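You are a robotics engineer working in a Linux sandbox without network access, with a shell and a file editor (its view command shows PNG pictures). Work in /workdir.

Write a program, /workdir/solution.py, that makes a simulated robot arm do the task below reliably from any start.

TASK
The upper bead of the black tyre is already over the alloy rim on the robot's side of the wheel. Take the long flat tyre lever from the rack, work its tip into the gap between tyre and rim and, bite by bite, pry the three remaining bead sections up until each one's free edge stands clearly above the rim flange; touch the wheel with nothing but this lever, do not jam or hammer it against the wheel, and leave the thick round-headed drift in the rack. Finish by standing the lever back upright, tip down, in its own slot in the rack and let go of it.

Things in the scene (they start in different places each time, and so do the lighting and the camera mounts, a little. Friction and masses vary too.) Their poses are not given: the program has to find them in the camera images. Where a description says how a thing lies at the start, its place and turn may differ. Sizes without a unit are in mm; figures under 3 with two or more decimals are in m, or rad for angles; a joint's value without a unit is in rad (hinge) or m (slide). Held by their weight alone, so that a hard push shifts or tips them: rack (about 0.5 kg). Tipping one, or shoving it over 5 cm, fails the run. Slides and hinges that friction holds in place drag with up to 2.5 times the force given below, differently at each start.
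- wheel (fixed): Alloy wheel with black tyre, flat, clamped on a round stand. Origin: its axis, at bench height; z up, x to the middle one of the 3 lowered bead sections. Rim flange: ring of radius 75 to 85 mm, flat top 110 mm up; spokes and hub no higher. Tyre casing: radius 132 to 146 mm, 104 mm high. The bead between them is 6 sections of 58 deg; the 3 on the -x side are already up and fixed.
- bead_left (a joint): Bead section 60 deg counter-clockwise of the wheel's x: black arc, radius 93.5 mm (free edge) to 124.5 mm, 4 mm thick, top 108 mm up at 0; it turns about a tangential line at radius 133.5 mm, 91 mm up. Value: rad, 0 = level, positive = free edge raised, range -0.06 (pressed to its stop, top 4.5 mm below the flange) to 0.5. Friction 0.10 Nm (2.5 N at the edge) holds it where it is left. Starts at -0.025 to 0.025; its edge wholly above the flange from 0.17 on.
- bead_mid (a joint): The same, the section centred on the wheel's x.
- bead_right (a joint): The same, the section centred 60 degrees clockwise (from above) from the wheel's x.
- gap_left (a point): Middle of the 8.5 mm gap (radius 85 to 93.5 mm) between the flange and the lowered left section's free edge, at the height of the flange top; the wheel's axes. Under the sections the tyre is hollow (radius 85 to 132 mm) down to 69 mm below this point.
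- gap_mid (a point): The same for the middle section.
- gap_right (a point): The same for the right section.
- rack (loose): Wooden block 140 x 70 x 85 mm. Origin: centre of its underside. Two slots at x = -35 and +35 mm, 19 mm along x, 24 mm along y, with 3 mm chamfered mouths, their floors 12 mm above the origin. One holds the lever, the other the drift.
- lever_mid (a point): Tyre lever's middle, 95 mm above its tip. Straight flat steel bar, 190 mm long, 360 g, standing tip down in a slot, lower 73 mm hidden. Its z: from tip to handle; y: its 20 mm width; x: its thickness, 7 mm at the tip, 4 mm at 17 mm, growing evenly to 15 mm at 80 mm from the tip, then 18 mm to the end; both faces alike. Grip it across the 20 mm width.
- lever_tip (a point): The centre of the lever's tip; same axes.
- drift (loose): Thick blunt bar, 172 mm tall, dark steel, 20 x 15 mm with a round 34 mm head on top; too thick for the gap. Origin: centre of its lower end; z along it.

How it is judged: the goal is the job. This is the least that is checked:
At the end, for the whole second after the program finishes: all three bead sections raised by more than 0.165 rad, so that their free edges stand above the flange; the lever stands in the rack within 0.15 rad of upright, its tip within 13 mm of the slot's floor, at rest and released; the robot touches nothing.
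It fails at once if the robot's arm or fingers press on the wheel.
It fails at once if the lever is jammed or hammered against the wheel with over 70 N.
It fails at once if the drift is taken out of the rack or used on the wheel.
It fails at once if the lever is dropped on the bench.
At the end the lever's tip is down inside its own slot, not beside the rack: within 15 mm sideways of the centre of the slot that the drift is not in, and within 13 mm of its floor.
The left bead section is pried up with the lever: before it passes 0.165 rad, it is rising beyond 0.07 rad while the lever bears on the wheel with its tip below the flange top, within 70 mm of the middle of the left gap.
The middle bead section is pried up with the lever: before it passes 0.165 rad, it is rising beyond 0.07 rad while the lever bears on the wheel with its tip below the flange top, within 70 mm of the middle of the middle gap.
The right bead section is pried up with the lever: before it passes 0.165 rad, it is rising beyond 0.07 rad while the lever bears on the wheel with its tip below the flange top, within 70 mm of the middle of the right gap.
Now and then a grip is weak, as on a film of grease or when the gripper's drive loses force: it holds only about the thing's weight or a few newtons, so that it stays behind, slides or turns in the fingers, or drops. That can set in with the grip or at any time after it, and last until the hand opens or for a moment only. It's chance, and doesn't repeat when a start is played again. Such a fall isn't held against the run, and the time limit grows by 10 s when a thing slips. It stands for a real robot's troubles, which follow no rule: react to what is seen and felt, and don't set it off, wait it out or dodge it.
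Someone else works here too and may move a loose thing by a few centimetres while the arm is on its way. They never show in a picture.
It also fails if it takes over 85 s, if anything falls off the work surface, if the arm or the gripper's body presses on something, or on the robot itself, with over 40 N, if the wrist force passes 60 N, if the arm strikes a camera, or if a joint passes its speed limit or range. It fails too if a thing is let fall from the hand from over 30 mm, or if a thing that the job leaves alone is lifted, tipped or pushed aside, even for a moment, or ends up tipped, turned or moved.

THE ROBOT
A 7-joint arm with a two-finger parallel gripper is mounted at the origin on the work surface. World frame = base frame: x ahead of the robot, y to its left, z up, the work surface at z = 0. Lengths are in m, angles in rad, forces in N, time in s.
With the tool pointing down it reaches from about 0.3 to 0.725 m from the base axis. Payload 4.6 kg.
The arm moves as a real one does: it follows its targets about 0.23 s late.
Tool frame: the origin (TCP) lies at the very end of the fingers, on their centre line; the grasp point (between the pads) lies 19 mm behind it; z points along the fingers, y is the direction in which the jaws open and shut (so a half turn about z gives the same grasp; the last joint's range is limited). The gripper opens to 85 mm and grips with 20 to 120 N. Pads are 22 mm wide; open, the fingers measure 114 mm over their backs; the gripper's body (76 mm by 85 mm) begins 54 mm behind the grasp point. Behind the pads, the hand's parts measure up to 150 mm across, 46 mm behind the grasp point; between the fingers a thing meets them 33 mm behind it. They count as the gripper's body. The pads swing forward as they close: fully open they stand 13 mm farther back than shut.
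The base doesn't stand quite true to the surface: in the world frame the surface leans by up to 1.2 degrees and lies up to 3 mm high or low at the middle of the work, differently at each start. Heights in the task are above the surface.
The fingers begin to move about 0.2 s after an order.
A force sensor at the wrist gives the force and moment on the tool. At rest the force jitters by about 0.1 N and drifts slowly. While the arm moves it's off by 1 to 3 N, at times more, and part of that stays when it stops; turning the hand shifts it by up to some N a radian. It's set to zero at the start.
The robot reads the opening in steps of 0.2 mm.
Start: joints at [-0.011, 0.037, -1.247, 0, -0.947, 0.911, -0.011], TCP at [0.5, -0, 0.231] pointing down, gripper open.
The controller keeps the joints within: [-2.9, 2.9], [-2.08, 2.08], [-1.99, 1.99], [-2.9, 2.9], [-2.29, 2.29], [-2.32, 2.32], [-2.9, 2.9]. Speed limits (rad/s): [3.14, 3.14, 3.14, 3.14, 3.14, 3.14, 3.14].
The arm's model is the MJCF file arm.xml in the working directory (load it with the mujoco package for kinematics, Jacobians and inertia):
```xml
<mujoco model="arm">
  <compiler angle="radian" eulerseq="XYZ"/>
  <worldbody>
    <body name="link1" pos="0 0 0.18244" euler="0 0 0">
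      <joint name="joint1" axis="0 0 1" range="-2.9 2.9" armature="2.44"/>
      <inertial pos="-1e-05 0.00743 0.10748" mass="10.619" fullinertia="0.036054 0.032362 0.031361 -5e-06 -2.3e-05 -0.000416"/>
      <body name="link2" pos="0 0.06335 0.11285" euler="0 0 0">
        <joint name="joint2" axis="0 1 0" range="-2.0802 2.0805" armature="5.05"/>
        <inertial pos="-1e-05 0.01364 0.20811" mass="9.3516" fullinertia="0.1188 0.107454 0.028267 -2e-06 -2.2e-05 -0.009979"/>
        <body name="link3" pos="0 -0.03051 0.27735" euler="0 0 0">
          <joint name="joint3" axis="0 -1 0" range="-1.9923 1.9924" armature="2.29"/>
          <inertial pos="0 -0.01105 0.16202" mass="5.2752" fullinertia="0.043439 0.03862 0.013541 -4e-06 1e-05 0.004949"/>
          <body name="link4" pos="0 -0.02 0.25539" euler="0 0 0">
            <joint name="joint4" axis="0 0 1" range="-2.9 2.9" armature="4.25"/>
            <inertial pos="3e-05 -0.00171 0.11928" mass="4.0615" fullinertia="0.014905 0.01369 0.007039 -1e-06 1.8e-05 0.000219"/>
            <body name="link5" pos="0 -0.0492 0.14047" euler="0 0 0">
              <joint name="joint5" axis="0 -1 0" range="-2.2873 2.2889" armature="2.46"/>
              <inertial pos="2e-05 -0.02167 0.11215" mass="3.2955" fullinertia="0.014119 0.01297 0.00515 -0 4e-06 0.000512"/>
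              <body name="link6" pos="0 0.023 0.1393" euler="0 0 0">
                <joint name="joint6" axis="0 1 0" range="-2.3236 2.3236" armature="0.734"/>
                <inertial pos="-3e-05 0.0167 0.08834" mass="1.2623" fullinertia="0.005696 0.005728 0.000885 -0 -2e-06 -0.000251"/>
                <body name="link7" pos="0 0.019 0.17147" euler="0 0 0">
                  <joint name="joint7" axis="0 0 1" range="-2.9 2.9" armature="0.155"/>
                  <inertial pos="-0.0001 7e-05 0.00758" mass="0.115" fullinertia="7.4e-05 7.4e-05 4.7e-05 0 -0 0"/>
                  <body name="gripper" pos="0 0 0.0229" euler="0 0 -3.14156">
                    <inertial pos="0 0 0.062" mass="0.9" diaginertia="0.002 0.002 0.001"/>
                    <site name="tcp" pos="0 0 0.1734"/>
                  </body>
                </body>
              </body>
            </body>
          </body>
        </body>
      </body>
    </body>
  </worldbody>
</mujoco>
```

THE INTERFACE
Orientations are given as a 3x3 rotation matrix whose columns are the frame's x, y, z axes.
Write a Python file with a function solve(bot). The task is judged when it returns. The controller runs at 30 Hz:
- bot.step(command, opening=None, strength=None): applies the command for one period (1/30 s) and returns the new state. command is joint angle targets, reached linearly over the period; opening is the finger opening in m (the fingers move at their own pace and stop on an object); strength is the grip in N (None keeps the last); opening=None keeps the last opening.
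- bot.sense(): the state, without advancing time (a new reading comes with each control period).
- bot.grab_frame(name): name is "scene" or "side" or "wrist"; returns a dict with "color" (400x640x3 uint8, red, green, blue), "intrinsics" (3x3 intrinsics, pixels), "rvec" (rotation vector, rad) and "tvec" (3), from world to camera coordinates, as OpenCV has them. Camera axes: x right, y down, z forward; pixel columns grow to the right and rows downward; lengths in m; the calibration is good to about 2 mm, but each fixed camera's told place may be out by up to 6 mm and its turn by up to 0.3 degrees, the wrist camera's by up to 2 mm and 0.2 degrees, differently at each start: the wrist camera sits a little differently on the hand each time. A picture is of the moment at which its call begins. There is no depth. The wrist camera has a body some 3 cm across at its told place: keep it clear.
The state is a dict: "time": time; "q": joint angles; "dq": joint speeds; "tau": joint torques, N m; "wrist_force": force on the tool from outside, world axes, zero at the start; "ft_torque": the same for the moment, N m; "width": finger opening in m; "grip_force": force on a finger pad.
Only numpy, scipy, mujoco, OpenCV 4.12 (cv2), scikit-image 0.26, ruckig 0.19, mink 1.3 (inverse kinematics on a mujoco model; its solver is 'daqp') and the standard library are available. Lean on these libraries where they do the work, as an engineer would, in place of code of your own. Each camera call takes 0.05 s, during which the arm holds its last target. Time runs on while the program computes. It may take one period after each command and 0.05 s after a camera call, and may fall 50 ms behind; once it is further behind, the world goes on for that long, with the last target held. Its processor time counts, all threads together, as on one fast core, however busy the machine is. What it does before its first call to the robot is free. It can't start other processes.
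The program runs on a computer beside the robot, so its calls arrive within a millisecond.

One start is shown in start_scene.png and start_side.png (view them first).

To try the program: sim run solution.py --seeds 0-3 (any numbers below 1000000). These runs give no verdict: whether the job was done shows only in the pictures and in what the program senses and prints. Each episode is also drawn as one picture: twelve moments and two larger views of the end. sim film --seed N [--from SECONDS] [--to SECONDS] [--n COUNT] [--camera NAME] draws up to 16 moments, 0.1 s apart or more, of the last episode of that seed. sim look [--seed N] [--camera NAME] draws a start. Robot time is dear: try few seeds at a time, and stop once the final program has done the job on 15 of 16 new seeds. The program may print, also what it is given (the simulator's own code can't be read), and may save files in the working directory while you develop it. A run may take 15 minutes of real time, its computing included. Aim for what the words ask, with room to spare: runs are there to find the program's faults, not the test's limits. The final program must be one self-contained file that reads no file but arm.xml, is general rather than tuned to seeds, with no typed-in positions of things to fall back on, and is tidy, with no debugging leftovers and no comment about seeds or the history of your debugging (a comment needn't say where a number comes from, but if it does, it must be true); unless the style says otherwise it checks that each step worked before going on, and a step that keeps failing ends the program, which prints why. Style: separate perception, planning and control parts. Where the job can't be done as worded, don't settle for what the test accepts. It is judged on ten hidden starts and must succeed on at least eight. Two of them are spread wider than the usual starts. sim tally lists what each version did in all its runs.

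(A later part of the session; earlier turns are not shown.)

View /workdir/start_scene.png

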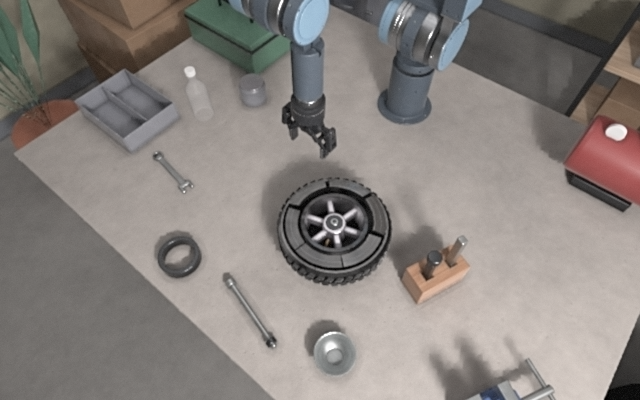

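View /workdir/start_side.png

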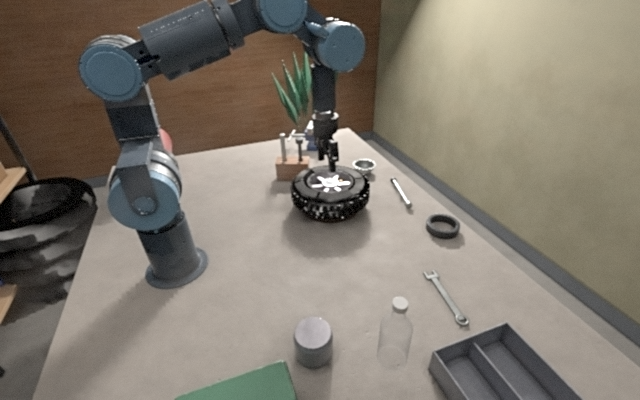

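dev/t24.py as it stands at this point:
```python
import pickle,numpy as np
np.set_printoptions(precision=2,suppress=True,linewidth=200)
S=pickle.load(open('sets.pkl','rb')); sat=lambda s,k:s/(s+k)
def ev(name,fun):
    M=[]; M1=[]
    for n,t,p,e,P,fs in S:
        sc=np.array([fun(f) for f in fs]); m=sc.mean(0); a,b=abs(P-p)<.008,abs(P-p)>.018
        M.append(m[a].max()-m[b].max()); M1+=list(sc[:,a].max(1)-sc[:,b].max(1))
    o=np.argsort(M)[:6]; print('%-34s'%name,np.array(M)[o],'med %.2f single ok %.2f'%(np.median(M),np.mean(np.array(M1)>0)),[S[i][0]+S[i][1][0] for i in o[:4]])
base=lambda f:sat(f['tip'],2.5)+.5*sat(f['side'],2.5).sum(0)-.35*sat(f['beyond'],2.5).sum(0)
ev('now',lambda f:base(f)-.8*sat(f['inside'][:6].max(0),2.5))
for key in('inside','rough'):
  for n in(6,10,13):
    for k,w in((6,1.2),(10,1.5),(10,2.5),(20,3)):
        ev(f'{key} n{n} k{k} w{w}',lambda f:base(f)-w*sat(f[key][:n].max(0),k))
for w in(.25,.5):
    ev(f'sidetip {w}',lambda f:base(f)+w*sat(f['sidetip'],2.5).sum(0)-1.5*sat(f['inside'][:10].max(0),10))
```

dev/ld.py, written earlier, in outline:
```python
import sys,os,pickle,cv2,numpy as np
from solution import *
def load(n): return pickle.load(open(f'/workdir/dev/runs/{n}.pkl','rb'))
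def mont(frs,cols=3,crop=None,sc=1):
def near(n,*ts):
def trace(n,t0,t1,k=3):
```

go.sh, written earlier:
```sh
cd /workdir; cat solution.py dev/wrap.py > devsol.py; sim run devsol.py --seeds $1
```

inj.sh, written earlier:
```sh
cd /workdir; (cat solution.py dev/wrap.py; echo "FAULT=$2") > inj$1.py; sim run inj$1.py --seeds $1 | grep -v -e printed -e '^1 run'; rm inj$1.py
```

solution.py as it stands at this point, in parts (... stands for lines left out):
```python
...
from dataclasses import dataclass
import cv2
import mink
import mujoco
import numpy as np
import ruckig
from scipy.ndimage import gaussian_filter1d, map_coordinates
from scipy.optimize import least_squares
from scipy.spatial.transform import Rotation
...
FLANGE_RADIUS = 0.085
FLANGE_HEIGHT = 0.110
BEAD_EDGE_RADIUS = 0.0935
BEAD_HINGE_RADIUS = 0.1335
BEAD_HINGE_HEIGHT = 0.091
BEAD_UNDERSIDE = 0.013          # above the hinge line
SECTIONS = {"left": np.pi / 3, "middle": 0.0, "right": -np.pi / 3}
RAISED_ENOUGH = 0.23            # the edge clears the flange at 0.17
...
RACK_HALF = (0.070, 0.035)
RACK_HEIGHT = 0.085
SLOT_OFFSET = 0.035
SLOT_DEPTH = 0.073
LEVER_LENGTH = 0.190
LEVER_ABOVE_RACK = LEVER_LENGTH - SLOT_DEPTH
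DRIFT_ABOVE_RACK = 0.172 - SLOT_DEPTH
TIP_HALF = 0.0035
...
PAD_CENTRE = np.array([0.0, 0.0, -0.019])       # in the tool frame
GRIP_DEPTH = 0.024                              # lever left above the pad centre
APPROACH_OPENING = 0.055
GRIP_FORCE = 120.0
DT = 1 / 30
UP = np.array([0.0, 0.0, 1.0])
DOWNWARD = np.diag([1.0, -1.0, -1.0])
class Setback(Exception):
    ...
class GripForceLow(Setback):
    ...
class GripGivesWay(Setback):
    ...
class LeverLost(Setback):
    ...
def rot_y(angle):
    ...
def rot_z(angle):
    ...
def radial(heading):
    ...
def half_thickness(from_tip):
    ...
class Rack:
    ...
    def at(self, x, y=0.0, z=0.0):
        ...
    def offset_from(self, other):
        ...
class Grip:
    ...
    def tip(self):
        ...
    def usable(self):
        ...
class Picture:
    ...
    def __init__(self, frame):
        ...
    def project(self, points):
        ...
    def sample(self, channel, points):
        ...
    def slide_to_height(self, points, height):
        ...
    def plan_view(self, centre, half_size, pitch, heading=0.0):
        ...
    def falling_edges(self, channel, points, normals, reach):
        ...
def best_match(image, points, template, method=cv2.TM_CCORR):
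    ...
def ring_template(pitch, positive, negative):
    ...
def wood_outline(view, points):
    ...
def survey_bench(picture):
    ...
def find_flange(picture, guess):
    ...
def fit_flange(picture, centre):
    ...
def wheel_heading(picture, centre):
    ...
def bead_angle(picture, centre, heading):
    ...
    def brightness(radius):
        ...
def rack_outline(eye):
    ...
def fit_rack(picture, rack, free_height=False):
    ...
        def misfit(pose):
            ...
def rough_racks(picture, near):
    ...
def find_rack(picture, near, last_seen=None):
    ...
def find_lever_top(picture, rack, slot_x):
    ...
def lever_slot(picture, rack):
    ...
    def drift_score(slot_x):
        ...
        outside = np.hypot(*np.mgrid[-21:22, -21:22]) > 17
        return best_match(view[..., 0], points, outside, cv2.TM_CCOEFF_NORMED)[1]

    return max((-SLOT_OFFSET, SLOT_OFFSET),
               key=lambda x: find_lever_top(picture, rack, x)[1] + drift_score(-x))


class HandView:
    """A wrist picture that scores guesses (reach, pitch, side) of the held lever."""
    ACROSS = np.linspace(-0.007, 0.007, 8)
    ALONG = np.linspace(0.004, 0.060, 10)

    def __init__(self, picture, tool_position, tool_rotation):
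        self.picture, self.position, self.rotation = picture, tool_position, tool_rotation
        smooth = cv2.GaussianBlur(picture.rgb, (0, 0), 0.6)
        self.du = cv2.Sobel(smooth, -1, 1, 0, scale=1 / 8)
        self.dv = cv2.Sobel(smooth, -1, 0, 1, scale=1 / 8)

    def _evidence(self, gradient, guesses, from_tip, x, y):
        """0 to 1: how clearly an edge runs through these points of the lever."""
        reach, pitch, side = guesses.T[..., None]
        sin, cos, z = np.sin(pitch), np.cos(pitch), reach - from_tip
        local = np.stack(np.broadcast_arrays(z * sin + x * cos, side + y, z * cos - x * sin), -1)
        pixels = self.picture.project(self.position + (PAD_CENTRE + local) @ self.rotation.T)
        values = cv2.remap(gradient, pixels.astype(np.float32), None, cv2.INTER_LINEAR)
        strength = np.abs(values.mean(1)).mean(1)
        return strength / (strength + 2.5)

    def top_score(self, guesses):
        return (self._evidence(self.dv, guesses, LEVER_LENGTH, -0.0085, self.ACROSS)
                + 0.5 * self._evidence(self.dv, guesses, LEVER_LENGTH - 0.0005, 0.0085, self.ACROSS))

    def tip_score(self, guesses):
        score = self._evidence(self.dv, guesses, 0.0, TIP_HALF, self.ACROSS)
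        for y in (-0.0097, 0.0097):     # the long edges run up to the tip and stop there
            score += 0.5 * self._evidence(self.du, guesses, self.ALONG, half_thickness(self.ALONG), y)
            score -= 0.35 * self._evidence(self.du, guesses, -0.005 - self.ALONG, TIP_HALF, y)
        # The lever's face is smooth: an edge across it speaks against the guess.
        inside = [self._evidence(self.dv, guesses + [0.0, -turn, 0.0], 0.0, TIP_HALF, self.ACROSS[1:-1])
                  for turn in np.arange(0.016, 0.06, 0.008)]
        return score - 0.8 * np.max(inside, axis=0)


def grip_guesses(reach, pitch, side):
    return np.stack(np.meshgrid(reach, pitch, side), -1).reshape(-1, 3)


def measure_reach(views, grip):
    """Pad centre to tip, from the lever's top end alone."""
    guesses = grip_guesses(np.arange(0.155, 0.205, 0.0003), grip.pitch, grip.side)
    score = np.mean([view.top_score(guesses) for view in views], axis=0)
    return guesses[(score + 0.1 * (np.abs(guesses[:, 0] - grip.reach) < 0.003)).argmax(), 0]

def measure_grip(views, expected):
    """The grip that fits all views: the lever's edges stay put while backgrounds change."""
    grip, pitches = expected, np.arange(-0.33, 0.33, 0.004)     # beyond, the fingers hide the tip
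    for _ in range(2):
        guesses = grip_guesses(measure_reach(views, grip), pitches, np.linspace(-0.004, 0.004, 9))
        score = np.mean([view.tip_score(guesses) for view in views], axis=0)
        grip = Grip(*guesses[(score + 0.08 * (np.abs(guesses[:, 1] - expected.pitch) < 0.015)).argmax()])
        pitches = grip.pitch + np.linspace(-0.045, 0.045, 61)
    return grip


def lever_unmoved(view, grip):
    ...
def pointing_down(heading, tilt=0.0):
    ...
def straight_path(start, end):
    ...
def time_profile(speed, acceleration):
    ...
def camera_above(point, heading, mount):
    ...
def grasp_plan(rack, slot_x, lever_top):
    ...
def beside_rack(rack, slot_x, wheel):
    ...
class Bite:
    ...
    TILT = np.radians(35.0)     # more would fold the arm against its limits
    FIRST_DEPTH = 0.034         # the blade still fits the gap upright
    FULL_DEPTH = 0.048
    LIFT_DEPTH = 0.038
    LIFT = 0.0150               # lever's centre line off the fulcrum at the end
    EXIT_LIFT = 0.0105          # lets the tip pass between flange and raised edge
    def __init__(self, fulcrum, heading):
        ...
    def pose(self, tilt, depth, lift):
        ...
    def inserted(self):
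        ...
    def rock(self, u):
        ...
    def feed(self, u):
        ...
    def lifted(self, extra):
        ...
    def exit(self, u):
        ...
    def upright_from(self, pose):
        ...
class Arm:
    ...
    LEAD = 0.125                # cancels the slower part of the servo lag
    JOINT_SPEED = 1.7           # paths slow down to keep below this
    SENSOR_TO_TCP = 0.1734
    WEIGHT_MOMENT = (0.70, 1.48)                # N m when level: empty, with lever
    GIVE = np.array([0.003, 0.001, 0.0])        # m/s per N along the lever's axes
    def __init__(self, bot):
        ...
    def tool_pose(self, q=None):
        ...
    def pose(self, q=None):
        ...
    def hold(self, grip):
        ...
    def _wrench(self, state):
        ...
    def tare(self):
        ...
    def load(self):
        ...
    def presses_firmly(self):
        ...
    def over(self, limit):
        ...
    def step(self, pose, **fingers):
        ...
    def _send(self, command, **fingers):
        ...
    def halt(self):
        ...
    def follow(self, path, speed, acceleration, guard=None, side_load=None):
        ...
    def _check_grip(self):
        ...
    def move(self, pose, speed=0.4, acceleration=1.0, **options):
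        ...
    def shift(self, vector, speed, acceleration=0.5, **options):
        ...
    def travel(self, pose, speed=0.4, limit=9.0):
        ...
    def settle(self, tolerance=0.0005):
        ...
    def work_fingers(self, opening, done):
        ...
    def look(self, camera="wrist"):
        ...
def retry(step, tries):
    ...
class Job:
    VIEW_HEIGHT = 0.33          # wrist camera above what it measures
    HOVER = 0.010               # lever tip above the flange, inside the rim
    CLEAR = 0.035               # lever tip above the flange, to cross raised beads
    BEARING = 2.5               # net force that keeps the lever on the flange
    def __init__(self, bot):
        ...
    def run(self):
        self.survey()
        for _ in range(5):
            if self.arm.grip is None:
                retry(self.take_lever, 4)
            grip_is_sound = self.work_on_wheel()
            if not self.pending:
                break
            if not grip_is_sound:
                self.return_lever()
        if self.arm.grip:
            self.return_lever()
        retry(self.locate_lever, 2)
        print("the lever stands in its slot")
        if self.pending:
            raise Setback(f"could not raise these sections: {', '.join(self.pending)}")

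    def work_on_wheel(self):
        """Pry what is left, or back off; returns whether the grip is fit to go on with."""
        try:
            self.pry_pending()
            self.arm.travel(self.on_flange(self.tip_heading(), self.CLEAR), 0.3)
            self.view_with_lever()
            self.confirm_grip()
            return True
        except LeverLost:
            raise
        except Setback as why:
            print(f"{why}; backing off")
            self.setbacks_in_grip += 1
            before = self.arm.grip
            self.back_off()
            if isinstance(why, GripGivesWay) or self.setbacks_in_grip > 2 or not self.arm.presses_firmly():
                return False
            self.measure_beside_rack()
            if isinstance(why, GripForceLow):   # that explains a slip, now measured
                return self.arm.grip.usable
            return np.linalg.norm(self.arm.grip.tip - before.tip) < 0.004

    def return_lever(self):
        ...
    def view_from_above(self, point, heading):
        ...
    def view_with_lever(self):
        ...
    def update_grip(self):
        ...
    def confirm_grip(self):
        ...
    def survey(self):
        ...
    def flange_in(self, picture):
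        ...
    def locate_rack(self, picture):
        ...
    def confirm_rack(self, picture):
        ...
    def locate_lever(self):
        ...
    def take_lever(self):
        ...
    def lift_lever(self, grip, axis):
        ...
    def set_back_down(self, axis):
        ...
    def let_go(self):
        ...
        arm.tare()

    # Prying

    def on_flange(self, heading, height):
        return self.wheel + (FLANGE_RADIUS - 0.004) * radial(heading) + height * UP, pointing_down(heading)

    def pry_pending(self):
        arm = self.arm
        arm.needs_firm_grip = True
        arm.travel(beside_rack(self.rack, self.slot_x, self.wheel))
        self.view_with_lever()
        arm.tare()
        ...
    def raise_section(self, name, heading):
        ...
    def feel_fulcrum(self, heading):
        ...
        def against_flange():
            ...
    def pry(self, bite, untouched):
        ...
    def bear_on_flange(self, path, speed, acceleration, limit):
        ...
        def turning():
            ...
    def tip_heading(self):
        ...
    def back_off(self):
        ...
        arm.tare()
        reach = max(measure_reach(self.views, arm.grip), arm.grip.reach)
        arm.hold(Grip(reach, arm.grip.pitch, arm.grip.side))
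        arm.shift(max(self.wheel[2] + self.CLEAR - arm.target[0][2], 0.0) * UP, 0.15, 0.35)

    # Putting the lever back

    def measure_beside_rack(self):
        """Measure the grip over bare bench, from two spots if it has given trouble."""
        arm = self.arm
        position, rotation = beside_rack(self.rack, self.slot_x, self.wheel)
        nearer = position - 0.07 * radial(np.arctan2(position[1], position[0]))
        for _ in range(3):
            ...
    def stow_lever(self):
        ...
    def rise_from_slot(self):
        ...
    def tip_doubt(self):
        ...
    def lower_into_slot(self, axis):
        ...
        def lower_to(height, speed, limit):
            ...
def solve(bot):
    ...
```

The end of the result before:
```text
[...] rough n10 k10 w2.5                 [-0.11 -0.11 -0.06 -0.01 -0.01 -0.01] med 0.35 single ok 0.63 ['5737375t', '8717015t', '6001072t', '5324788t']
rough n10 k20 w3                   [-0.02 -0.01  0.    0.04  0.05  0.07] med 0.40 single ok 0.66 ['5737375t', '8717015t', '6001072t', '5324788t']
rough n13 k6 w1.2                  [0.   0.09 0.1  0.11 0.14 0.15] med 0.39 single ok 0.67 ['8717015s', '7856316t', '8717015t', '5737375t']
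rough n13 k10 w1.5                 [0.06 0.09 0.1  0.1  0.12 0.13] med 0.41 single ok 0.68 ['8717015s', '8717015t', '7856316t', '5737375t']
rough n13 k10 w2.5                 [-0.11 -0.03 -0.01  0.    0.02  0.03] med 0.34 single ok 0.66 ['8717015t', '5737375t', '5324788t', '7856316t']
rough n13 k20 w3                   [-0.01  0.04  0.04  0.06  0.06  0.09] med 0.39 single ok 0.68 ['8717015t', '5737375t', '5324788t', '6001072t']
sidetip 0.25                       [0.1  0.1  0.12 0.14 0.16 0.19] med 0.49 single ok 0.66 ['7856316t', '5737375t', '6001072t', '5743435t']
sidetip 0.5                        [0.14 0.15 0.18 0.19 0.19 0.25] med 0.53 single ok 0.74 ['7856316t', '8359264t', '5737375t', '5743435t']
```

```bash
cd /workdir/dev && sed -i '/^ev(/,$d' t24.py && cat >> t24.py <<'E'
for wt in(.5,1):
 for ws in(0,.25,.5):
  for wst in(.5,.8):
   for wb in(.35,.7):
    for wr in(1.5,):
     ev(f't{wt} s{ws} st{wst} b{wb} r{wr}',lambda f:wt*sat(f['tip'],2.5)+ws*sat(f['side'],2.5).sum(0)+wst*sat(f['sidetip'],2.5).sum(0)-wb*sat(f['beyond'],2.5).sum(0)-wr*sat(f['rough'].max(0),10))
for wr in(1.,1.5,2.,2.5):
     ev(f'r{wr}',lambda f:sat(f['tip'],2.5)+.25*sat(f['side'],2.5).sum(0)+.5*sat(f['sidetip'],2.5).sum(0)-.35*sat(f['beyond'],2.5).sum(0)-wr*sat(f['rough'].max(0),10))
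E
python t24.py
```

```text
t0.5 s0 st0.5 b0.35 r1.5           [-0.01  0.    0.01  0.06  0.08  0.09] med 0.25 single ok 0.73 ['7856316t', '5737375t', '8359264t', '6708216t']
t0.5 s0 st0.5 b0.7 r1.5            [-0.11 -0.01 -0.01  0.01  0.02  0.03] med 0.29 single ok 0.64 ['6708216t', '5737375t', '5319214t', '5530828t']
t0.5 s0 st0.8 b0.35 r1.5           [0.   0.03 0.08 0.11 0.13 0.13] med 0.29 single ok 0.78 ['8359264t', '7856316t', '5737375t', '5324788t']
t0.5 s0 st0.8 b0.7 r1.5            [0.05 0.06 0.07 0.13 0.16 0.16] med 0.37 single ok 0.71 ['6708216t', '7856316t', '5737375t', '6527325t']
t0.5 s0.25 st0.5 b0.35 r1.5        [0.06 0.07 0.09 0.1  0.13 0.14] med 0.33 single ok 0.80 ['7856316t', '8359264t', '6708216t', '5737375t']
t0.5 s0.25 st0.5 b0.7 r1.5         [-0.05  0.08  0.08  0.12  0.12  0.13] med 0.37 single ok 0.73 ['6708216t', '7856316t', '5737375t', '6001072t']
t0.5 s0.25 st0.8 b0.35 r1.5        [0.06 0.1  0.1  0.17 0.17 0.18] med 0.37 single ok 0.82 ['8359264t', '7856316t', '6708216s', '6708216t']
t0.5 s0.25 st0.8 b0.7 r1.5         [0.06 0.12 0.15 0.16 0.22 0.22] med 0.44 single ok 0.77 ['6708216t', '7856316t', '6708216s', '5737375t']
t0.5 s0.5 st0.5 b0.35 r1.5         [0.11 0.12 0.13 0.16 0.17 0.18] med 0.37 single ok 0.83 ['6708216s', '7856316t', '8359264t', '6001072t']
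t0.5 s0.5 st0.5 b0.7 r1.5          [0.07 0.14 0.16 0.16 0.18 0.23] med 0.45 single ok 0.76 ['6708216t', '7856316t', '6001072t', '6708216s']
t0.5 s0.5 st0.8 b0.35 r1.5         [0.09 0.12 0.16 0.19 0.19 0.22] med 0.41 single ok 0.84 ['6708216s', '8359264t', '7856316t', '5670089t']
t0.5 s0.5 st0.8 b0.7 r1.5          [0.14 0.16 0.18 0.24 0.25 0.25] med 0.50 single ok 0.79 ['6708216s', '6708216t', '7856316t', '8717015s']
t1 s0 st0.5 b0.35 r1.5             [0.01 0.03 0.08 0.11 0.15 0.16] med 0.40 single ok 0.75 ['8359264t', '7856316t', '5737375t', '5743435t']
t1 s0 st0.5 b0.7 r1.5              [0.02 0.06 0.06 0.11 0.11 0.17] med 0.45 single ok 0.68 ['6708216t', '5737375t', '7856316t', '5319214t']
t1 s0 st0.8 b0.35 r1.5             [0.01 0.08 0.16 0.18 0.19 0.21] med 0.45 single ok 0.78 ['8359264t', '7856316t', '5737375t', '5743435t']
t1 s0 st0.8 b0.7 r1.5              [0.1  0.14 0.17 0.19 0.25 0.27] med 0.53 single ok 0.74 ['7856316t', '5737375t', '8359264t', '6708216t']
t1 s0.25 st0.5 b0.35 r1.5          [0.09 0.1  0.17 0.18 0.21 0.22] med 0.47 single ok 0.79 ['8359264t', '7856316t', '5737375t', '5743435t']
t1 s0.25 st0.5 b0.7 r1.5           [0.08 0.13 0.16 0.24 0.24 0.25] med 0.55 single ok 0.73 ['6708216t', '7856316t', '5737375t', '5324788t']
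t1 s0.25 st0.8 b0.35 r1.5          [0.09 0.14 0.25 0.25 0.25 0.27] med 0.53 single ok 0.83 ['8359264t', '7856316t', '5324788t', '5743435t']
t1 s0.25 st0.8 b0.7 r1.5           [0.17 0.19 0.24 0.25 0.33 0.33] med 0.63 single ok 0.77 ['7856316t', '6708216t', '5737375t', '8359264t']
t1 s0.5 st0.5 b0.35 r1.5           [0.15 0.17 0.25 0.26 0.28 0.28] med 0.52 single ok 0.82 ['8359264t', '7856316t', '5743435t', '5737375t']
t1 s0.5 st0.5 b0.7 r1.5            [0.19 0.2  0.25 0.28 0.31 0.33] med 0.61 single ok 0.77 ['7856316t', '6708216t', '5737375t', '6001072t']
t1 s0.5 st0.8 b0.35 r1.5           [0.14 0.21 0.27 0.3  0.3  0.31] med 0.59 single ok 0.83 ['8359264t', '7856316t', '6708216s', '5743435t']
t1 s0.5 st0.8 b0.7 r1.5            [0.23 0.29 0.3  0.31 0.33 0.35] med 0.69 single ok 0.79 ['7856316t', '6708216t', '8359264t', '6708216s']
r1.0                               [0.14 0.15 0.23 0.24 0.25 0.26] med 0.49 single ok 0.82 ['8359264t', '7856316t', '5737375t', '5743435t']
r1.5                               [0.09 0.1  0.17 0.18 0.21 0.22] med 0.47 single ok 0.79 ['8359264t', '7856316t', '5737375t', '5743435t']
r2.0                               [0.04 0.05 0.11 0.13 0.16 0.17] med 0.45 single ok 0.79 ['8359264t', '7856316t', '5737375t', '5743435t']
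r2.5                               [-0.01  0.01  0.04  0.07  0.11  0.13] med 0.43 single ok 0.75 ['8359264t', '7856316t', '5737375t', '5743435t']
```

```bash
cd /workdir && cp solution.py dev/v_4d47.py && python - <<'E'
s=open('solution.py').read()
a=s.index("class HandView:");b=s.index("def grip_guesses(")
s=s[:a]+'''class HandView:
    """A wrist picture that scores guesses (reach, pitch, side) of the held lever."""
    ACROSS = np.linspace(-0.007, 0.007, 8)
    ALONG = np.linspace(0.004, 0.060, 10)
    NEAR_TIP = np.linspace(0.001, 0.016, 5)

    def __init__(self, picture, tool_position, tool_rotation):
        self.picture, self.position, self.rotation = picture, tool_position, tool_rotation
        smooth = cv2.GaussianBlur(picture.rgb, (0, 0), 0.6)
        self.du = cv2.Sobel(smooth, -1, 1, 0, scale=1 / 8)
        self.dv = cv2.Sobel(smooth, -1, 0, 1, scale=1 / 8)
        self.roughness = cv2.add(np.abs(self.du), np.abs(self.dv))

    def _evidence(self, gradient, guesses, from_tip, x, y, half_way=2.5):
        """0 to 1: how clearly an edge runs through these points of the lever."""
        reach, pitch, side = guesses.T[..., None]
        sin, cos, z = np.sin(pitch), np.cos(pitch), reach - from_tip
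        local = np.stack(np.broadcast_arrays(z * sin + x * cos, side + y, z * cos - x * sin), -1)
        pixels = self.picture.project(self.position + (PAD_CENTRE + local) @ self.rotation.T)
        values = cv2.remap(gradient, pixels.astype(np.float32), None, cv2.INTER_LINEAR)
        strength = np.abs(values.mean(1)).mean(1)
        return strength / (strength + half_way)

    def top_score(self, guesses):
        return (self._evidence(self.dv, guesses, LEVER_LENGTH, -0.0085, self.ACROSS)
                + 0.5 * self._evidence(self.dv, guesses, LEVER_LENGTH - 0.0005, 0.0085, self.ACROSS))

    def tip_score(self, guesses):
        score = self._evidence(self.dv, guesses, 0.0, TIP_HALF, self.ACROSS)
        for y in (-0.0097, 0.0097):     # the long edges run up to the tip and stop there
            for weight, along in ((0.5, self.ALONG), (0.8, self.NEAR_TIP), (-0.7, -0.005 - self.ALONG)):
                score += weight * self._evidence(self.du, guesses, along, half_thickness(along), y)
        # The lever's face is smooth: a strong edge on it speaks against the guess.
        inside = [self._evidence(self.roughness, guesses - [0.0, turn, 0.0], 0.0, TIP_HALF,
                                 self.ACROSS[1:-1], half_way=10.0)
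                  for turn in np.arange(0.016, 0.12, 0.008)]
        return score - 1.2 * np.max(inside, axis=0)


'''+s[b:]
s=s.replace("(score + 0.08 * (np.abs(guesses[:, 1]","(score + 0.12 * (np.abs(guesses[:, 1]")
open('solution.py','w').write(s)
E
cd dev; cat > t25.py <<'E'
from ld import *
import glob,time,v_4d47 as old
T=[]; n=0; ims=[]
for fn in sorted(glob.glob('runs/*.pkl')):
    D=load(fn[5:-4]); F=D['frames']; tags=[f['tag'].split(':')[0] for f in F]
    for i,t in enumerate(tags):
        if t=='pry_pending' and tags[i-1]==t: use=[i-2,i-1,i]
        elif t in('measure_beside_rack','back_off') and tags[i-1]==t and (i+1==len(F) or tags[i+1]!=t or F[i]['tag']!=F[i+2]['tag'] ): use=[i-1,i]
        elif t=='measure_beside_rack' and tags[i-1]=='work_on_wheel': use=[i-2,i-1,i]
        else: continue
        l=[l for l in D['log'] if l['time']<=F[i]['time']-.01][-1]
        if not l.get('grip'): continue
        e=Grip(*l['grip']); V=[HandView(Picture(F[k]),F[k]['p'],F[k]['R']) for k in use]
        t0=time.process_time(); g=measure_grip(V,e); T.append(time.process_time()-t0)
        o=old.measure_grip([old.HandView(Picture(F[k]),F[k]['p'],F[k]['R']) for k in use],e); n+=1
        if np.linalg.norm(g.tip-o.tip)>.0015 or abs(g.pitch-e.pitch)>.03:
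            print(len(ims),fn,'%.1f'%F[i]['time'],t,'exp %.3f'%e.pitch,'old %.1f %.3f %.1f'%(o.reach*1e3,o.pitch,o.side*1e3),'new %.1f %.3f %.1f'%(g.reach*1e3,g.pitch,g.side*1e3))
            v=V[0]; x0,y0=260,130; im=cv2.resize((F[use[0]]['color'][y0:y0+170,x0:x0+110,::-1]*1.4).clip(0,255).astype(np.uint8),None,fx=2,fy=2,interpolation=cv2.INTER_CUBIC)
            for gg,c,w in((o,(0,0,255),.018),(g,(0,255,0),.013)):
                for y in(-w,w):
                    uv=v.picture.project(v.position+v.rotation@(gg.tip+[TIP_HALF,y,0])); cv2.circle(im,tuple(((uv-[x0,y0]+.5)*2).astype(int)),2,c,-1)
            ims.append(im)
print(n,np.percentile(T,[50,100]))
while len(ims)%7: ims.append(ims[0]*0)
cv2.imwrite('../m.png',np.vstack([np.hstack(ims[i:i+7]) for i in range(0,len(ims),7)]))
E
python t25.py
```

View /workdir/m.png

```text
0 runs/5319214.pkl 10.2 pry_pending exp -0.030 old 166.4 -0.023 -1.0 new 166.1 -0.034 -1.0
1 runs/5319214.pkl 19.1 pry_pending exp -0.030 old 166.4 -0.016 0.0 new 166.1 -0.034 -1.0
2 runs/5324788.pkl 18.9 pry_pending exp -0.046 old 167.3 -0.035 0.0 new 166.4 -0.058 0.0
3 runs/5335948.pkl 22.8 back_off exp -0.052 old 168.5 -0.032 1.0 new 170.0 -0.046 2.0
4 runs/5335948.pkl 34.0 pry_pending exp -0.034 old 170.0 -0.020 0.0 new 169.4 -0.048 1.0
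5 runs/5530828.pkl 20.9 pry_pending exp -0.047 old 172.1 -0.048 2.0 new 172.1 -0.048 0.0
6 runs/5530828.pkl 32.2 pry_pending exp -0.047 old 171.2 -0.080 0.0 new 171.2 -0.050 2.0
7 runs/5534576.pkl 30.5 pry_pending exp -0.057 old 164.9 -0.092 4.0 new 164.9 -0.091 4.0
8 runs/5548855.pkl 15.0 pry_pending exp -0.068 old 170.3 -0.070 1.0 new 170.0 -0.080 1.0
9 runs/5669148.pkl 31.7 pry_pending exp -0.032 old 168.8 -0.027 0.0 new 168.5 -0.030 2.0
10 runs/5671521.pkl 31.3 pry_pending exp -0.059 old 167.0 -0.054 1.0 new 167.0 -0.062 2.0
11 runs/5743435.pkl 42.8 pry_pending exp -0.052 old 167.6 -0.054 0.0 new 166.4 -0.056 1.0
12 runs/5748222.pkl 33.6 pry_pending exp -0.034 old 168.8 -0.030 1.0 new 169.7 -0.031 -1.0
13 runs/5748594.pkl 32.8 pry_pending exp -0.044 old 169.1 -0.039 -2.0 new 168.5 -0.050 -1.0
14 runs/5900323.pkl 20.0 pry_pending exp -0.038 old 169.1 -0.024 1.0 new 168.8 -0.039 2.0
15 runs/5900323.pkl 21.5 pry_pending exp -0.038 old 168.5 -0.040 1.0 new 168.2 -0.043 3.0
16 runs/5900323.pkl 30.8 pry_pending exp -0.038 old 168.5 -0.040 1.0 new 168.2 -0.043 3.0
17 runs/5900323.pkl 32.4 pry_pending exp -0.038 old 168.2 -0.042 1.0 new 168.2 -0.043 3.0
18 runs/6001072.pkl 19.2 back_off exp -0.054 old 170.6 0.001 1.0 new 170.6 0.001 1.0
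19 runs/6001072.pkl 43.5 pry_pending exp -0.002 old 167.9 0.028 1.0 new 167.9 -0.003 2.0
20 runs/6136010.pkl 23.8 back_off exp -0.051 old 170.0 -0.136 -2.0 new 170.0 -0.136 0.0
21 runs/6136010.pkl 64.8 pry_pending exp -0.006 old 163.1 0.004 1.0 new 166.1 -0.002 2.0
22 runs/6527325.pkl 23.0 back_off exp -0.032 old 168.2 -0.071 0.0 new 167.3 -0.064 0.0
23 runs/6527325.pkl 42.0 back_off exp -0.070 old 164.6 -0.160 3.0 new 168.2 -0.031 -2.0
24 runs/6605181.pkl 36.5 back_off exp -0.055 old 181.7 -0.092 1.0 new 181.7 -0.094 1.0
Traceback (most recent call last):
  File "/workdir/dev/t25.py", line 8, in <module>
    elif t in('measure_beside_rack','back_off') and tags[i-1]==t and (i+1==len(F) or tags[i+1]!=t or F[i]['tag']!=F[i+2]['tag'] ): use=[i-1,i]
                                                                                                                  ~^^^^^
IndexError: list index out of range
```

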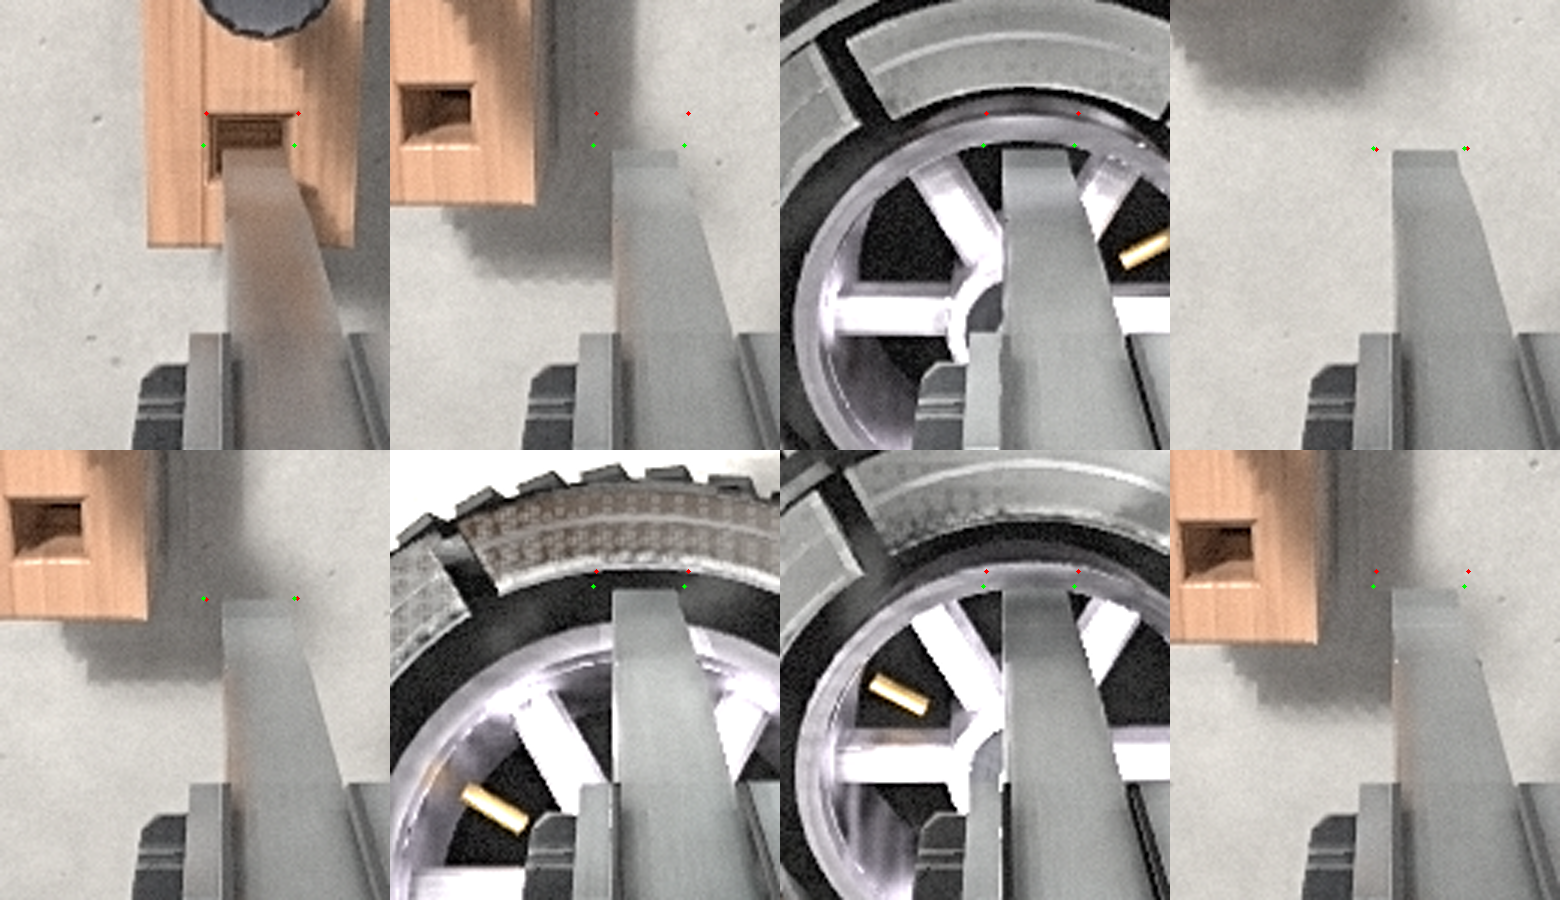

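```bash
cd /workdir/dev && sed -i "s/if t=='pry_pending' and tags\[i-1\]==t:/if t=='pry_pending' and tags[i-1]==t and tags[i-2]=='lift_lever':/; s/(i+1==len(F) or tags\[i+1\]!=t or F\[i\]\['tag'\]!=F\[i+2\]\['tag'\] )/F[i]['tag']>F[i-1]['tag']/" t25.py && python t25.py
```

View /workdir/m.png

```text
0 runs/6527325.pkl 44.5 measure_beside_rack exp -0.160 old 167.6 -0.033 -2.0 new 167.6 -0.033 -2.0
1 runs/6605181.pkl 41.8 measure_beside_rack exp -0.091 old 182.9 -0.086 0.0 new 182.6 -0.094 1.0
2 runs/8717015.pkl 9.7 pry_pending exp -0.021 old 169.4 0.038 1.0 new 167.6 -0.026 2.0
3 runs/8717015.pkl 15.7 measure_beside_rack exp 0.038 old 167.6 -0.025 1.0 new 167.6 -0.026 1.0
4 runs/8717015.pkl 71.4 measure_beside_rack exp -0.003 old 168.5 0.025 1.0 new 167.6 -0.006 2.0
70 [0.099 0.125]
```

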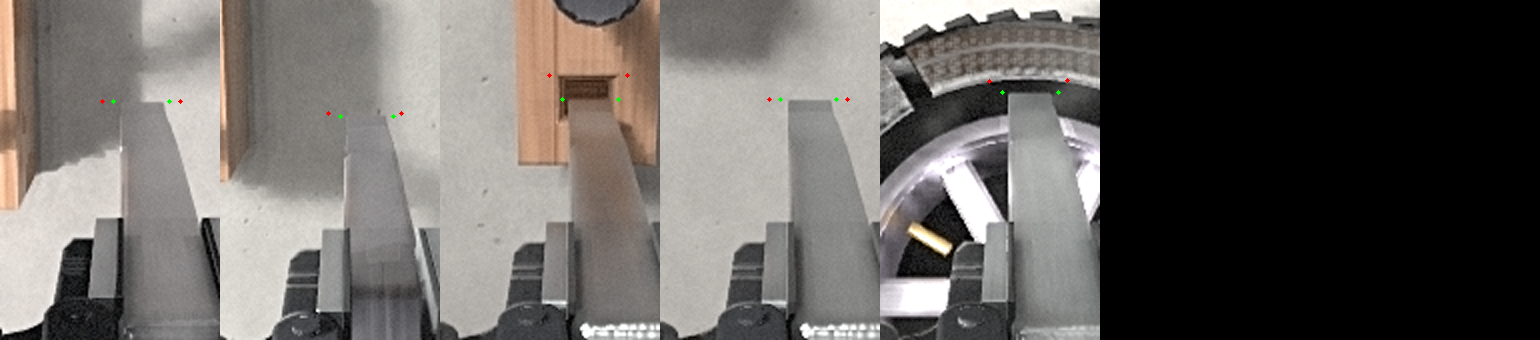

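```bash
cd /workdir && awk 'length>110' solution.py; md5sum solution.py && sim run solution.py --seeds 3000,4000-4007 | grep -v drawn
```

```text
0dc22b9a4da5a3a48ae8815d88d5367f  solution.py
seed 3000: ran (50.8 s)
  peaks (forces smoothed over 0.04 s; joint_speed as a share of its limit): {'wrist_N': 17.12, 'joint_speed': 0.58}
  printed:
    left section raised to 0.27 rad
    middle section raised to 0.30 rad
    right section raised to 0.34 rad
    the lever stands in its slot
seed 4000: ran (51.36 s, 0.12 s of it while the program computed)
  peaks (forces smoothed over 0.04 s; joint_speed as a share of its limit): {'wrist_N': 17.45, 'joint_speed': 0.6}
  printed:
    left section raised to 0.34 rad
    middle section raised to 0.32 rad
    right section raised to 0.27 rad
    the lever stands in its slot
seed 4001: ran (52.73 s, 0.07 s of it while the program computed)
  peaks (forces smoothed over 0.04 s; joint_speed as a share of its limit): {'wrist_N': 17.53, 'joint_speed': 0.56}
  printed:
    left section raised to 0.27 rad
    middle section raised to 0.34 rad
    right section raised to 0.33 rad
    the lever stands in its slot
seed 4002: ran (52.03 s, 0.07 s of it while the program computed)
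  peaks (forces smoothed over 0.04 s; joint_speed as a share of its limit): {'wrist_N': 18.52, 'joint_speed': 0.58}
  printed:
    left section raised to 0.34 rad
    middle section raised to 0.33 rad
    right section raised to 0.30 rad
    the lever stands in its slot
seed 4003: ran (50.67 s, 0.07 s of it while the program computed)
  peaks (forces smoothed over 0.04 s; joint_speed as a share of its limit): {'wrist_N': 18.14, 'joint_speed': 0.57}
  printed:
    left section raised to 0.31 rad
    middle section raised to 0.34 rad
    right section raised to 0.31 rad
    the lever stands in its slot
seed 4004: ran (52.5 s, 0.07 s of it while the program computed)
  peaks (forces smoothed over 0.04 s; joint_speed as a share of its limit): {'wrist_N': 17.98, 'joint_speed': 0.55}
  printed:
    left section raised to 0.34 rad
    middle section raised to 0.35 rad
    right section raised to 0.32 rad
    the lever stands in its slot
seed 4005: ran (50.03 s)
  peaks (forces smoothed over 0.04 s; joint_speed as a share of its limit): {'wrist_N': 19.19, 'joint_speed': 0.6}
  printed:
    left section raised to 0.28 rad
    middle section raised to 0.35 rad
    right section raised to 0.36 rad
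    the lever stands in its slot
seed 4006: ran (49.65 s, 0.05 s of it while the program computed)
  peaks (forces smoothed over 0.04 s; joint_speed as a share of its limit): {'wrist_N': 15.77, 'joint_speed': 0.56}
  printed:
    left section raised to 0.30 rad
    middle section raised to 0.30 rad
    right section raised to 0.32 rad
    the lever stands in its slot
seed 4007: ran (50.96 s, 0.06 s of it while the program computed)
  peaks (forces smoothed over 0.04 s; joint_speed as a share of its limit): {'wrist_N': 20.31, 'joint_speed': 0.56}
  printed:
    left section raised to 0.30 rad
    middle section raised to 0.28 rad
    right section raised to 0.32 rad
    the lever stands in its slot
9 run
```

```bash
cd /workdir && sim run solution.py --seeds 4008-4015 | grep -v drawn; ls -t pics | head -20
```

```text
seed 4008: ran (51.55 s, 0.12 s of it while the program computed)
  peaks (forces smoothed over 0.04 s; joint_speed as a share of its limit): {'wrist_N': 16.78, 'joint_speed': 0.57}
  printed:
    left section raised to 0.29 rad
    middle section raised to 0.28 rad
    right section raised to 0.28 rad
    the lever stands in its slot
seed 4009: ran (50.59 s, 0.06 s of it while the program computed)
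  peaks (forces smoothed over 0.04 s; joint_speed as a share of its limit): {'wrist_N': 19.32, 'joint_speed': 0.57}
  printed:
    left section raised to 0.32 rad
    middle section raised to 0.36 rad
    right section raised to 0.32 rad
    the lever stands in its slot
seed 4010: ran (52.09 s, 0.06 s of it while the program computed)
  peaks (forces smoothed over 0.04 s; joint_speed as a share of its limit): {'wrist_N': 17.39, 'joint_speed': 0.59}
  printed:
    left section raised to 0.34 rad
    middle section raised to 0.28 rad
    right section raised to 0.33 rad
    the lever stands in its slot
seed 4011: ran (58.67 s)
  peaks (forces smoothed over 0.04 s; joint_speed as a share of its limit): {'wrist_N': 17.12, 'joint_speed': 0.55}
  printed:
    the lever seems to have moved in the fingers; backing off
    left section raised to 0.32 rad
    middle section raised to 0.41 rad
    right section raised to 0.32 rad
    the lever stands in its slot
seed 4012: ran (53.15 s, 0.05 s of it while the program computed)
  peaks (forces smoothed over 0.04 s; joint_speed as a share of its limit): {'wrist_N': 16.32, 'joint_speed': 0.6}
  printed:
    left section raised to 0.32 rad
    middle section raised to 0.31 rad
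    right section raised to 0.39 rad
    the lever stands in its slot
seed 4013: ran (51.06 s, 0.06 s of it while the program computed)
  peaks (forces smoothed over 0.04 s; joint_speed as a share of its limit): {'wrist_N': 17.8, 'joint_speed': 0.55}
  printed:
    left section raised to 0.28 rad
    middle section raised to 0.31 rad
    right section raised to 0.32 rad
    the lever stands in its slot
seed 4014: ran (49.87 s)
  peaks (forces smoothed over 0.04 s; joint_speed as a share of its limit): {'wrist_N': 17.67, 'joint_speed': 0.56}
  printed:
    left section raised to 0.27 rad
    middle section raised to 0.28 rad
    right section raised to 0.33 rad
    the lever stands in its slot
seed 4015: ran (50.73 s, 0.07 s of it while the program computed)
  peaks (forces smoothed over 0.04 s; joint_speed as a share of its limit): {'wrist_N': 19.45, 'joint_speed': 0.56}
  printed:
    left section raised to 0.35 rad
    middle section raised to 0.34 rad
    right section raised to 0.33 rad
    the lever stands in its slot
8 run
film_95_4015.png
film_95_4014.png
film_95_4013.png
film_95_4012.png
film_95_4011.png
film_95_4010.png
film_95_4009.png
film_95_4008.png
film_87_4007.png
film_87_4006.png
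film_87_4005.png
film_87_4004.png
film_87_4003.png
film_87_4002.png
film_87_4001.png
film_87_4000.png
film_87_3000.png
film_78_3000.png
film_77_3007.png
film_77_3006.png
```

```bash
cd /workdir && python - <<'E'
import cv2,glob,numpy as np
fs=sorted(glob.glob('pics/film_*_40[01]?.png'),key=lambda f:f[-8:]); T=[]
for f in fs:
    im=cv2.imread(f); a=im[740:960,220:380]; b=cv2.resize(im[780:1060,740:1090],(275,220)); t=np.hstack([a,b]); cv2.putText(t,f[-8:-4],(3,15),0,.5,(0,255,255)); T.append(t)
print(len(T)); cv2.imwrite('m.png',np.vstack([np.hstack(T[i:i+4]) for i in range(0,16,4)]))
E
sim tally | tail -15; grep -n -i -E "seed|debug|todo" solution.py; python -m pyflakes solution.py 2>&1 | head
```

View /workdir/m.png

View /workdir/pics/film_95_4011.png

```text
16
versions 1-13: 34 runs
version 14, inj25.py: 1 runs, on seeds 25; peak wrist force 14 N, highest fall 5 mm, largest shift of a thing to be left alone 0 mm
version 15, inj26.py: 1 runs, on seeds 26; peak wrist force 15 N, highest fall 0 mm, largest shift of a thing to be left alone 0 mm
version 16, inj24.py: 1 runs, on seeds 24; peak wrist force 18 N, highest fall 0 mm, largest shift of a thing to be left alone 0 mm
version 17, inj25.py: 1 runs, on seeds 25; peak wrist force 19 N, highest fall 0 mm, largest shift of a thing to be left alone 0 mm
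version 18, solution.py: 8 runs, on seeds 1000-1007; peak wrist force 20 N, highest fall 12 mm, largest shift of a thing to be left alone 0 mm
version 19, inj.py: 1 runs, on seeds 1001; peak wrist force 5 N, highest fall 0 mm, largest shift of a thing to be left alone 0 mm
version 20, inj1001.py: 1 runs, on seeds 1001; peak wrist force 15 N, highest fall 0 mm, largest shift of a thing to be left alone 0 mm
version 21, solution.py: 16 runs, on seeds 2000-2015; peak wrist force 21 N, highest fall 0 mm, largest shift of a thing to be left alone 0 mm
version 22, devsol.py: 2 runs, on seeds 2000,2015; peak wrist force 20 N, highest fall 0 mm, largest shift of a thing to be left alone 0 mm
version 23, devsol.py: 4 runs, on seeds 2000,2008,2015,3000; peak wrist force 17 N, highest fall 0 mm, largest shift of a thing to be left alone 0 mm
version 24, solution.py: 8 runs, on seeds 3000-3007; peak wrist force 19 N, highest fall 0 mm, largest shift of a thing to be left alone 0 mm
version 25, solution.py as it stands: 17 runs, on seeds 3000,4000-4015; peak wrist force 20 N, highest fall 0 mm, largest shift of a thing to be left alone 0 mm
```

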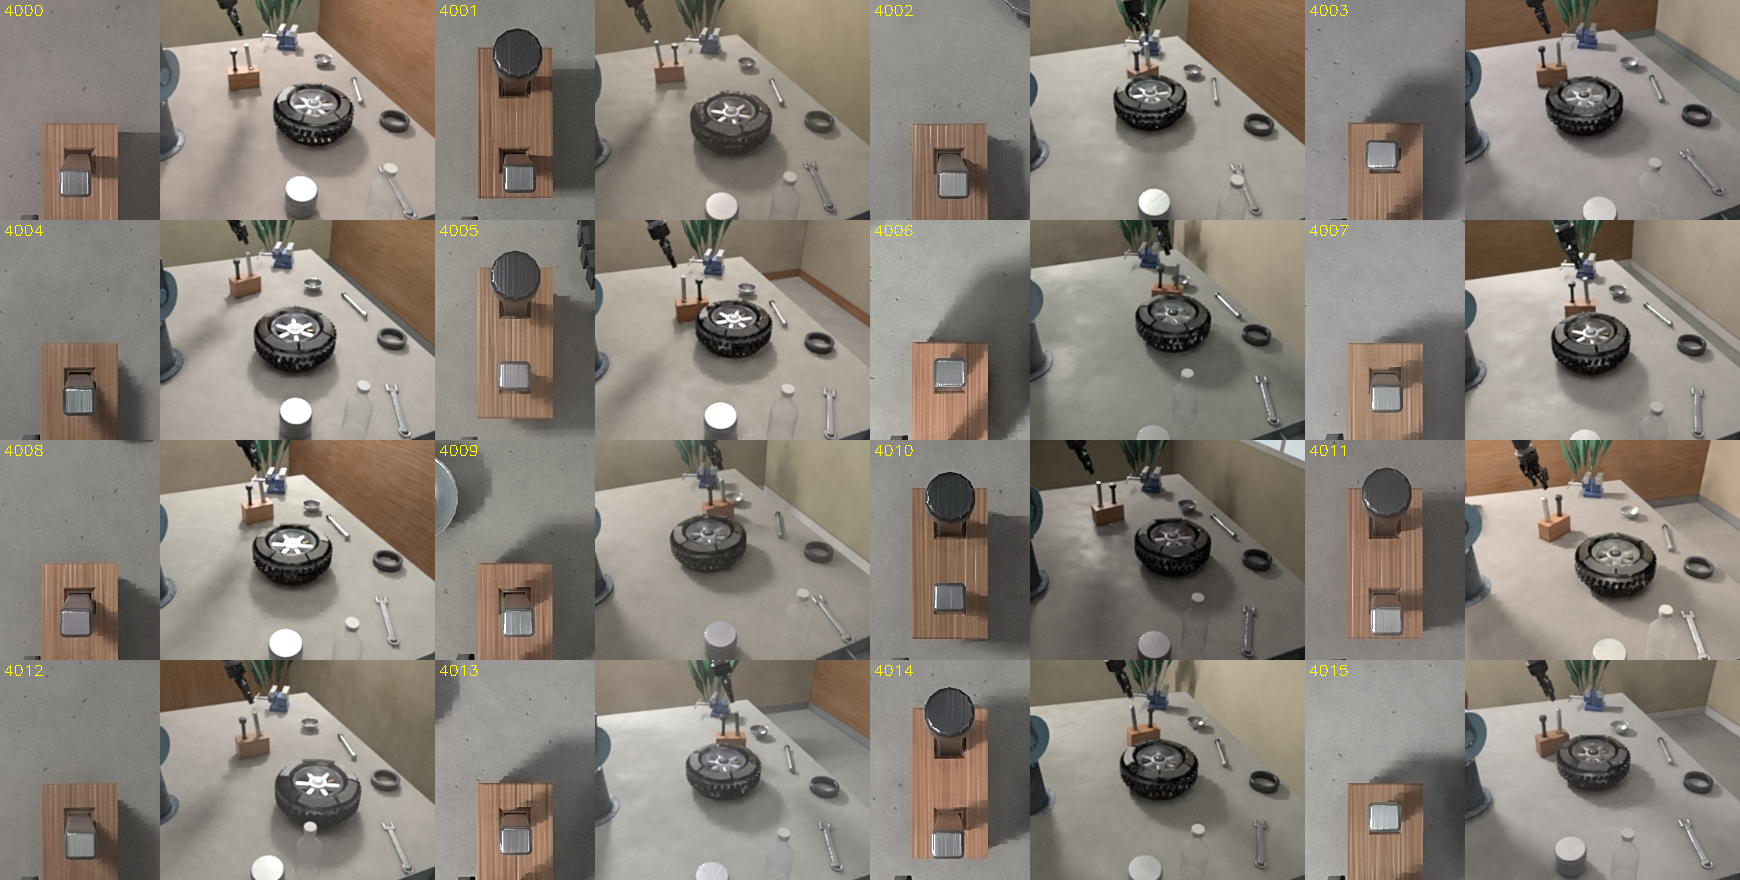

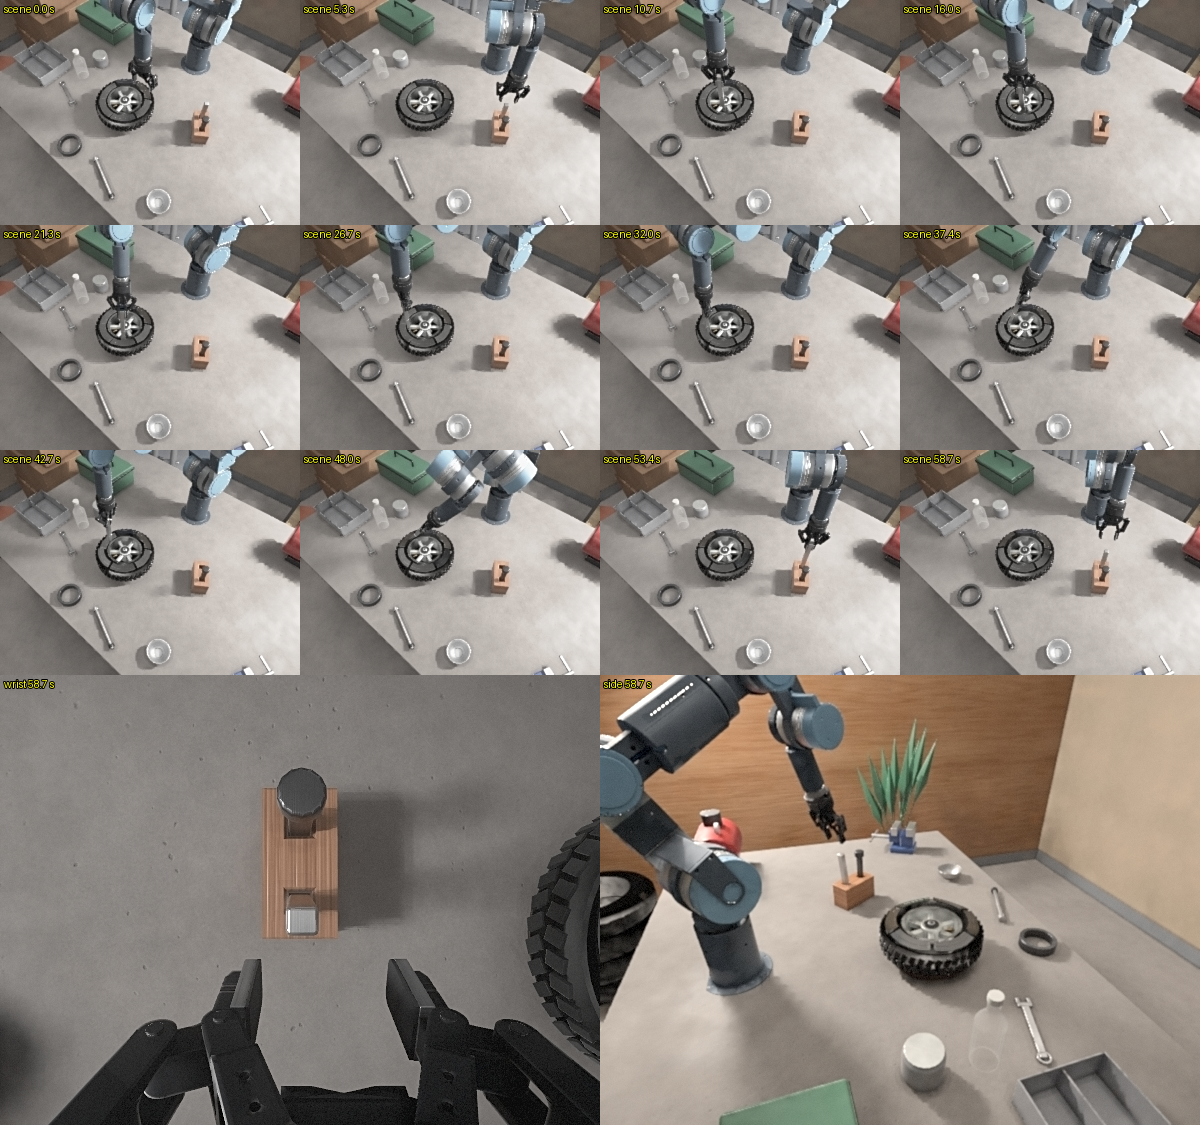

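```bash
cd /workdir && mv probe*.py devsol.py go.sh inj.sh m.png dev/ 2>/dev/null; ls; md5sum solution.py
```

```text
arm.xml
dev
pics
solution.py
start_scene.png
start_side.png
0dc22b9a4da5a3a48ae8815d88d5367f  solution.py
```

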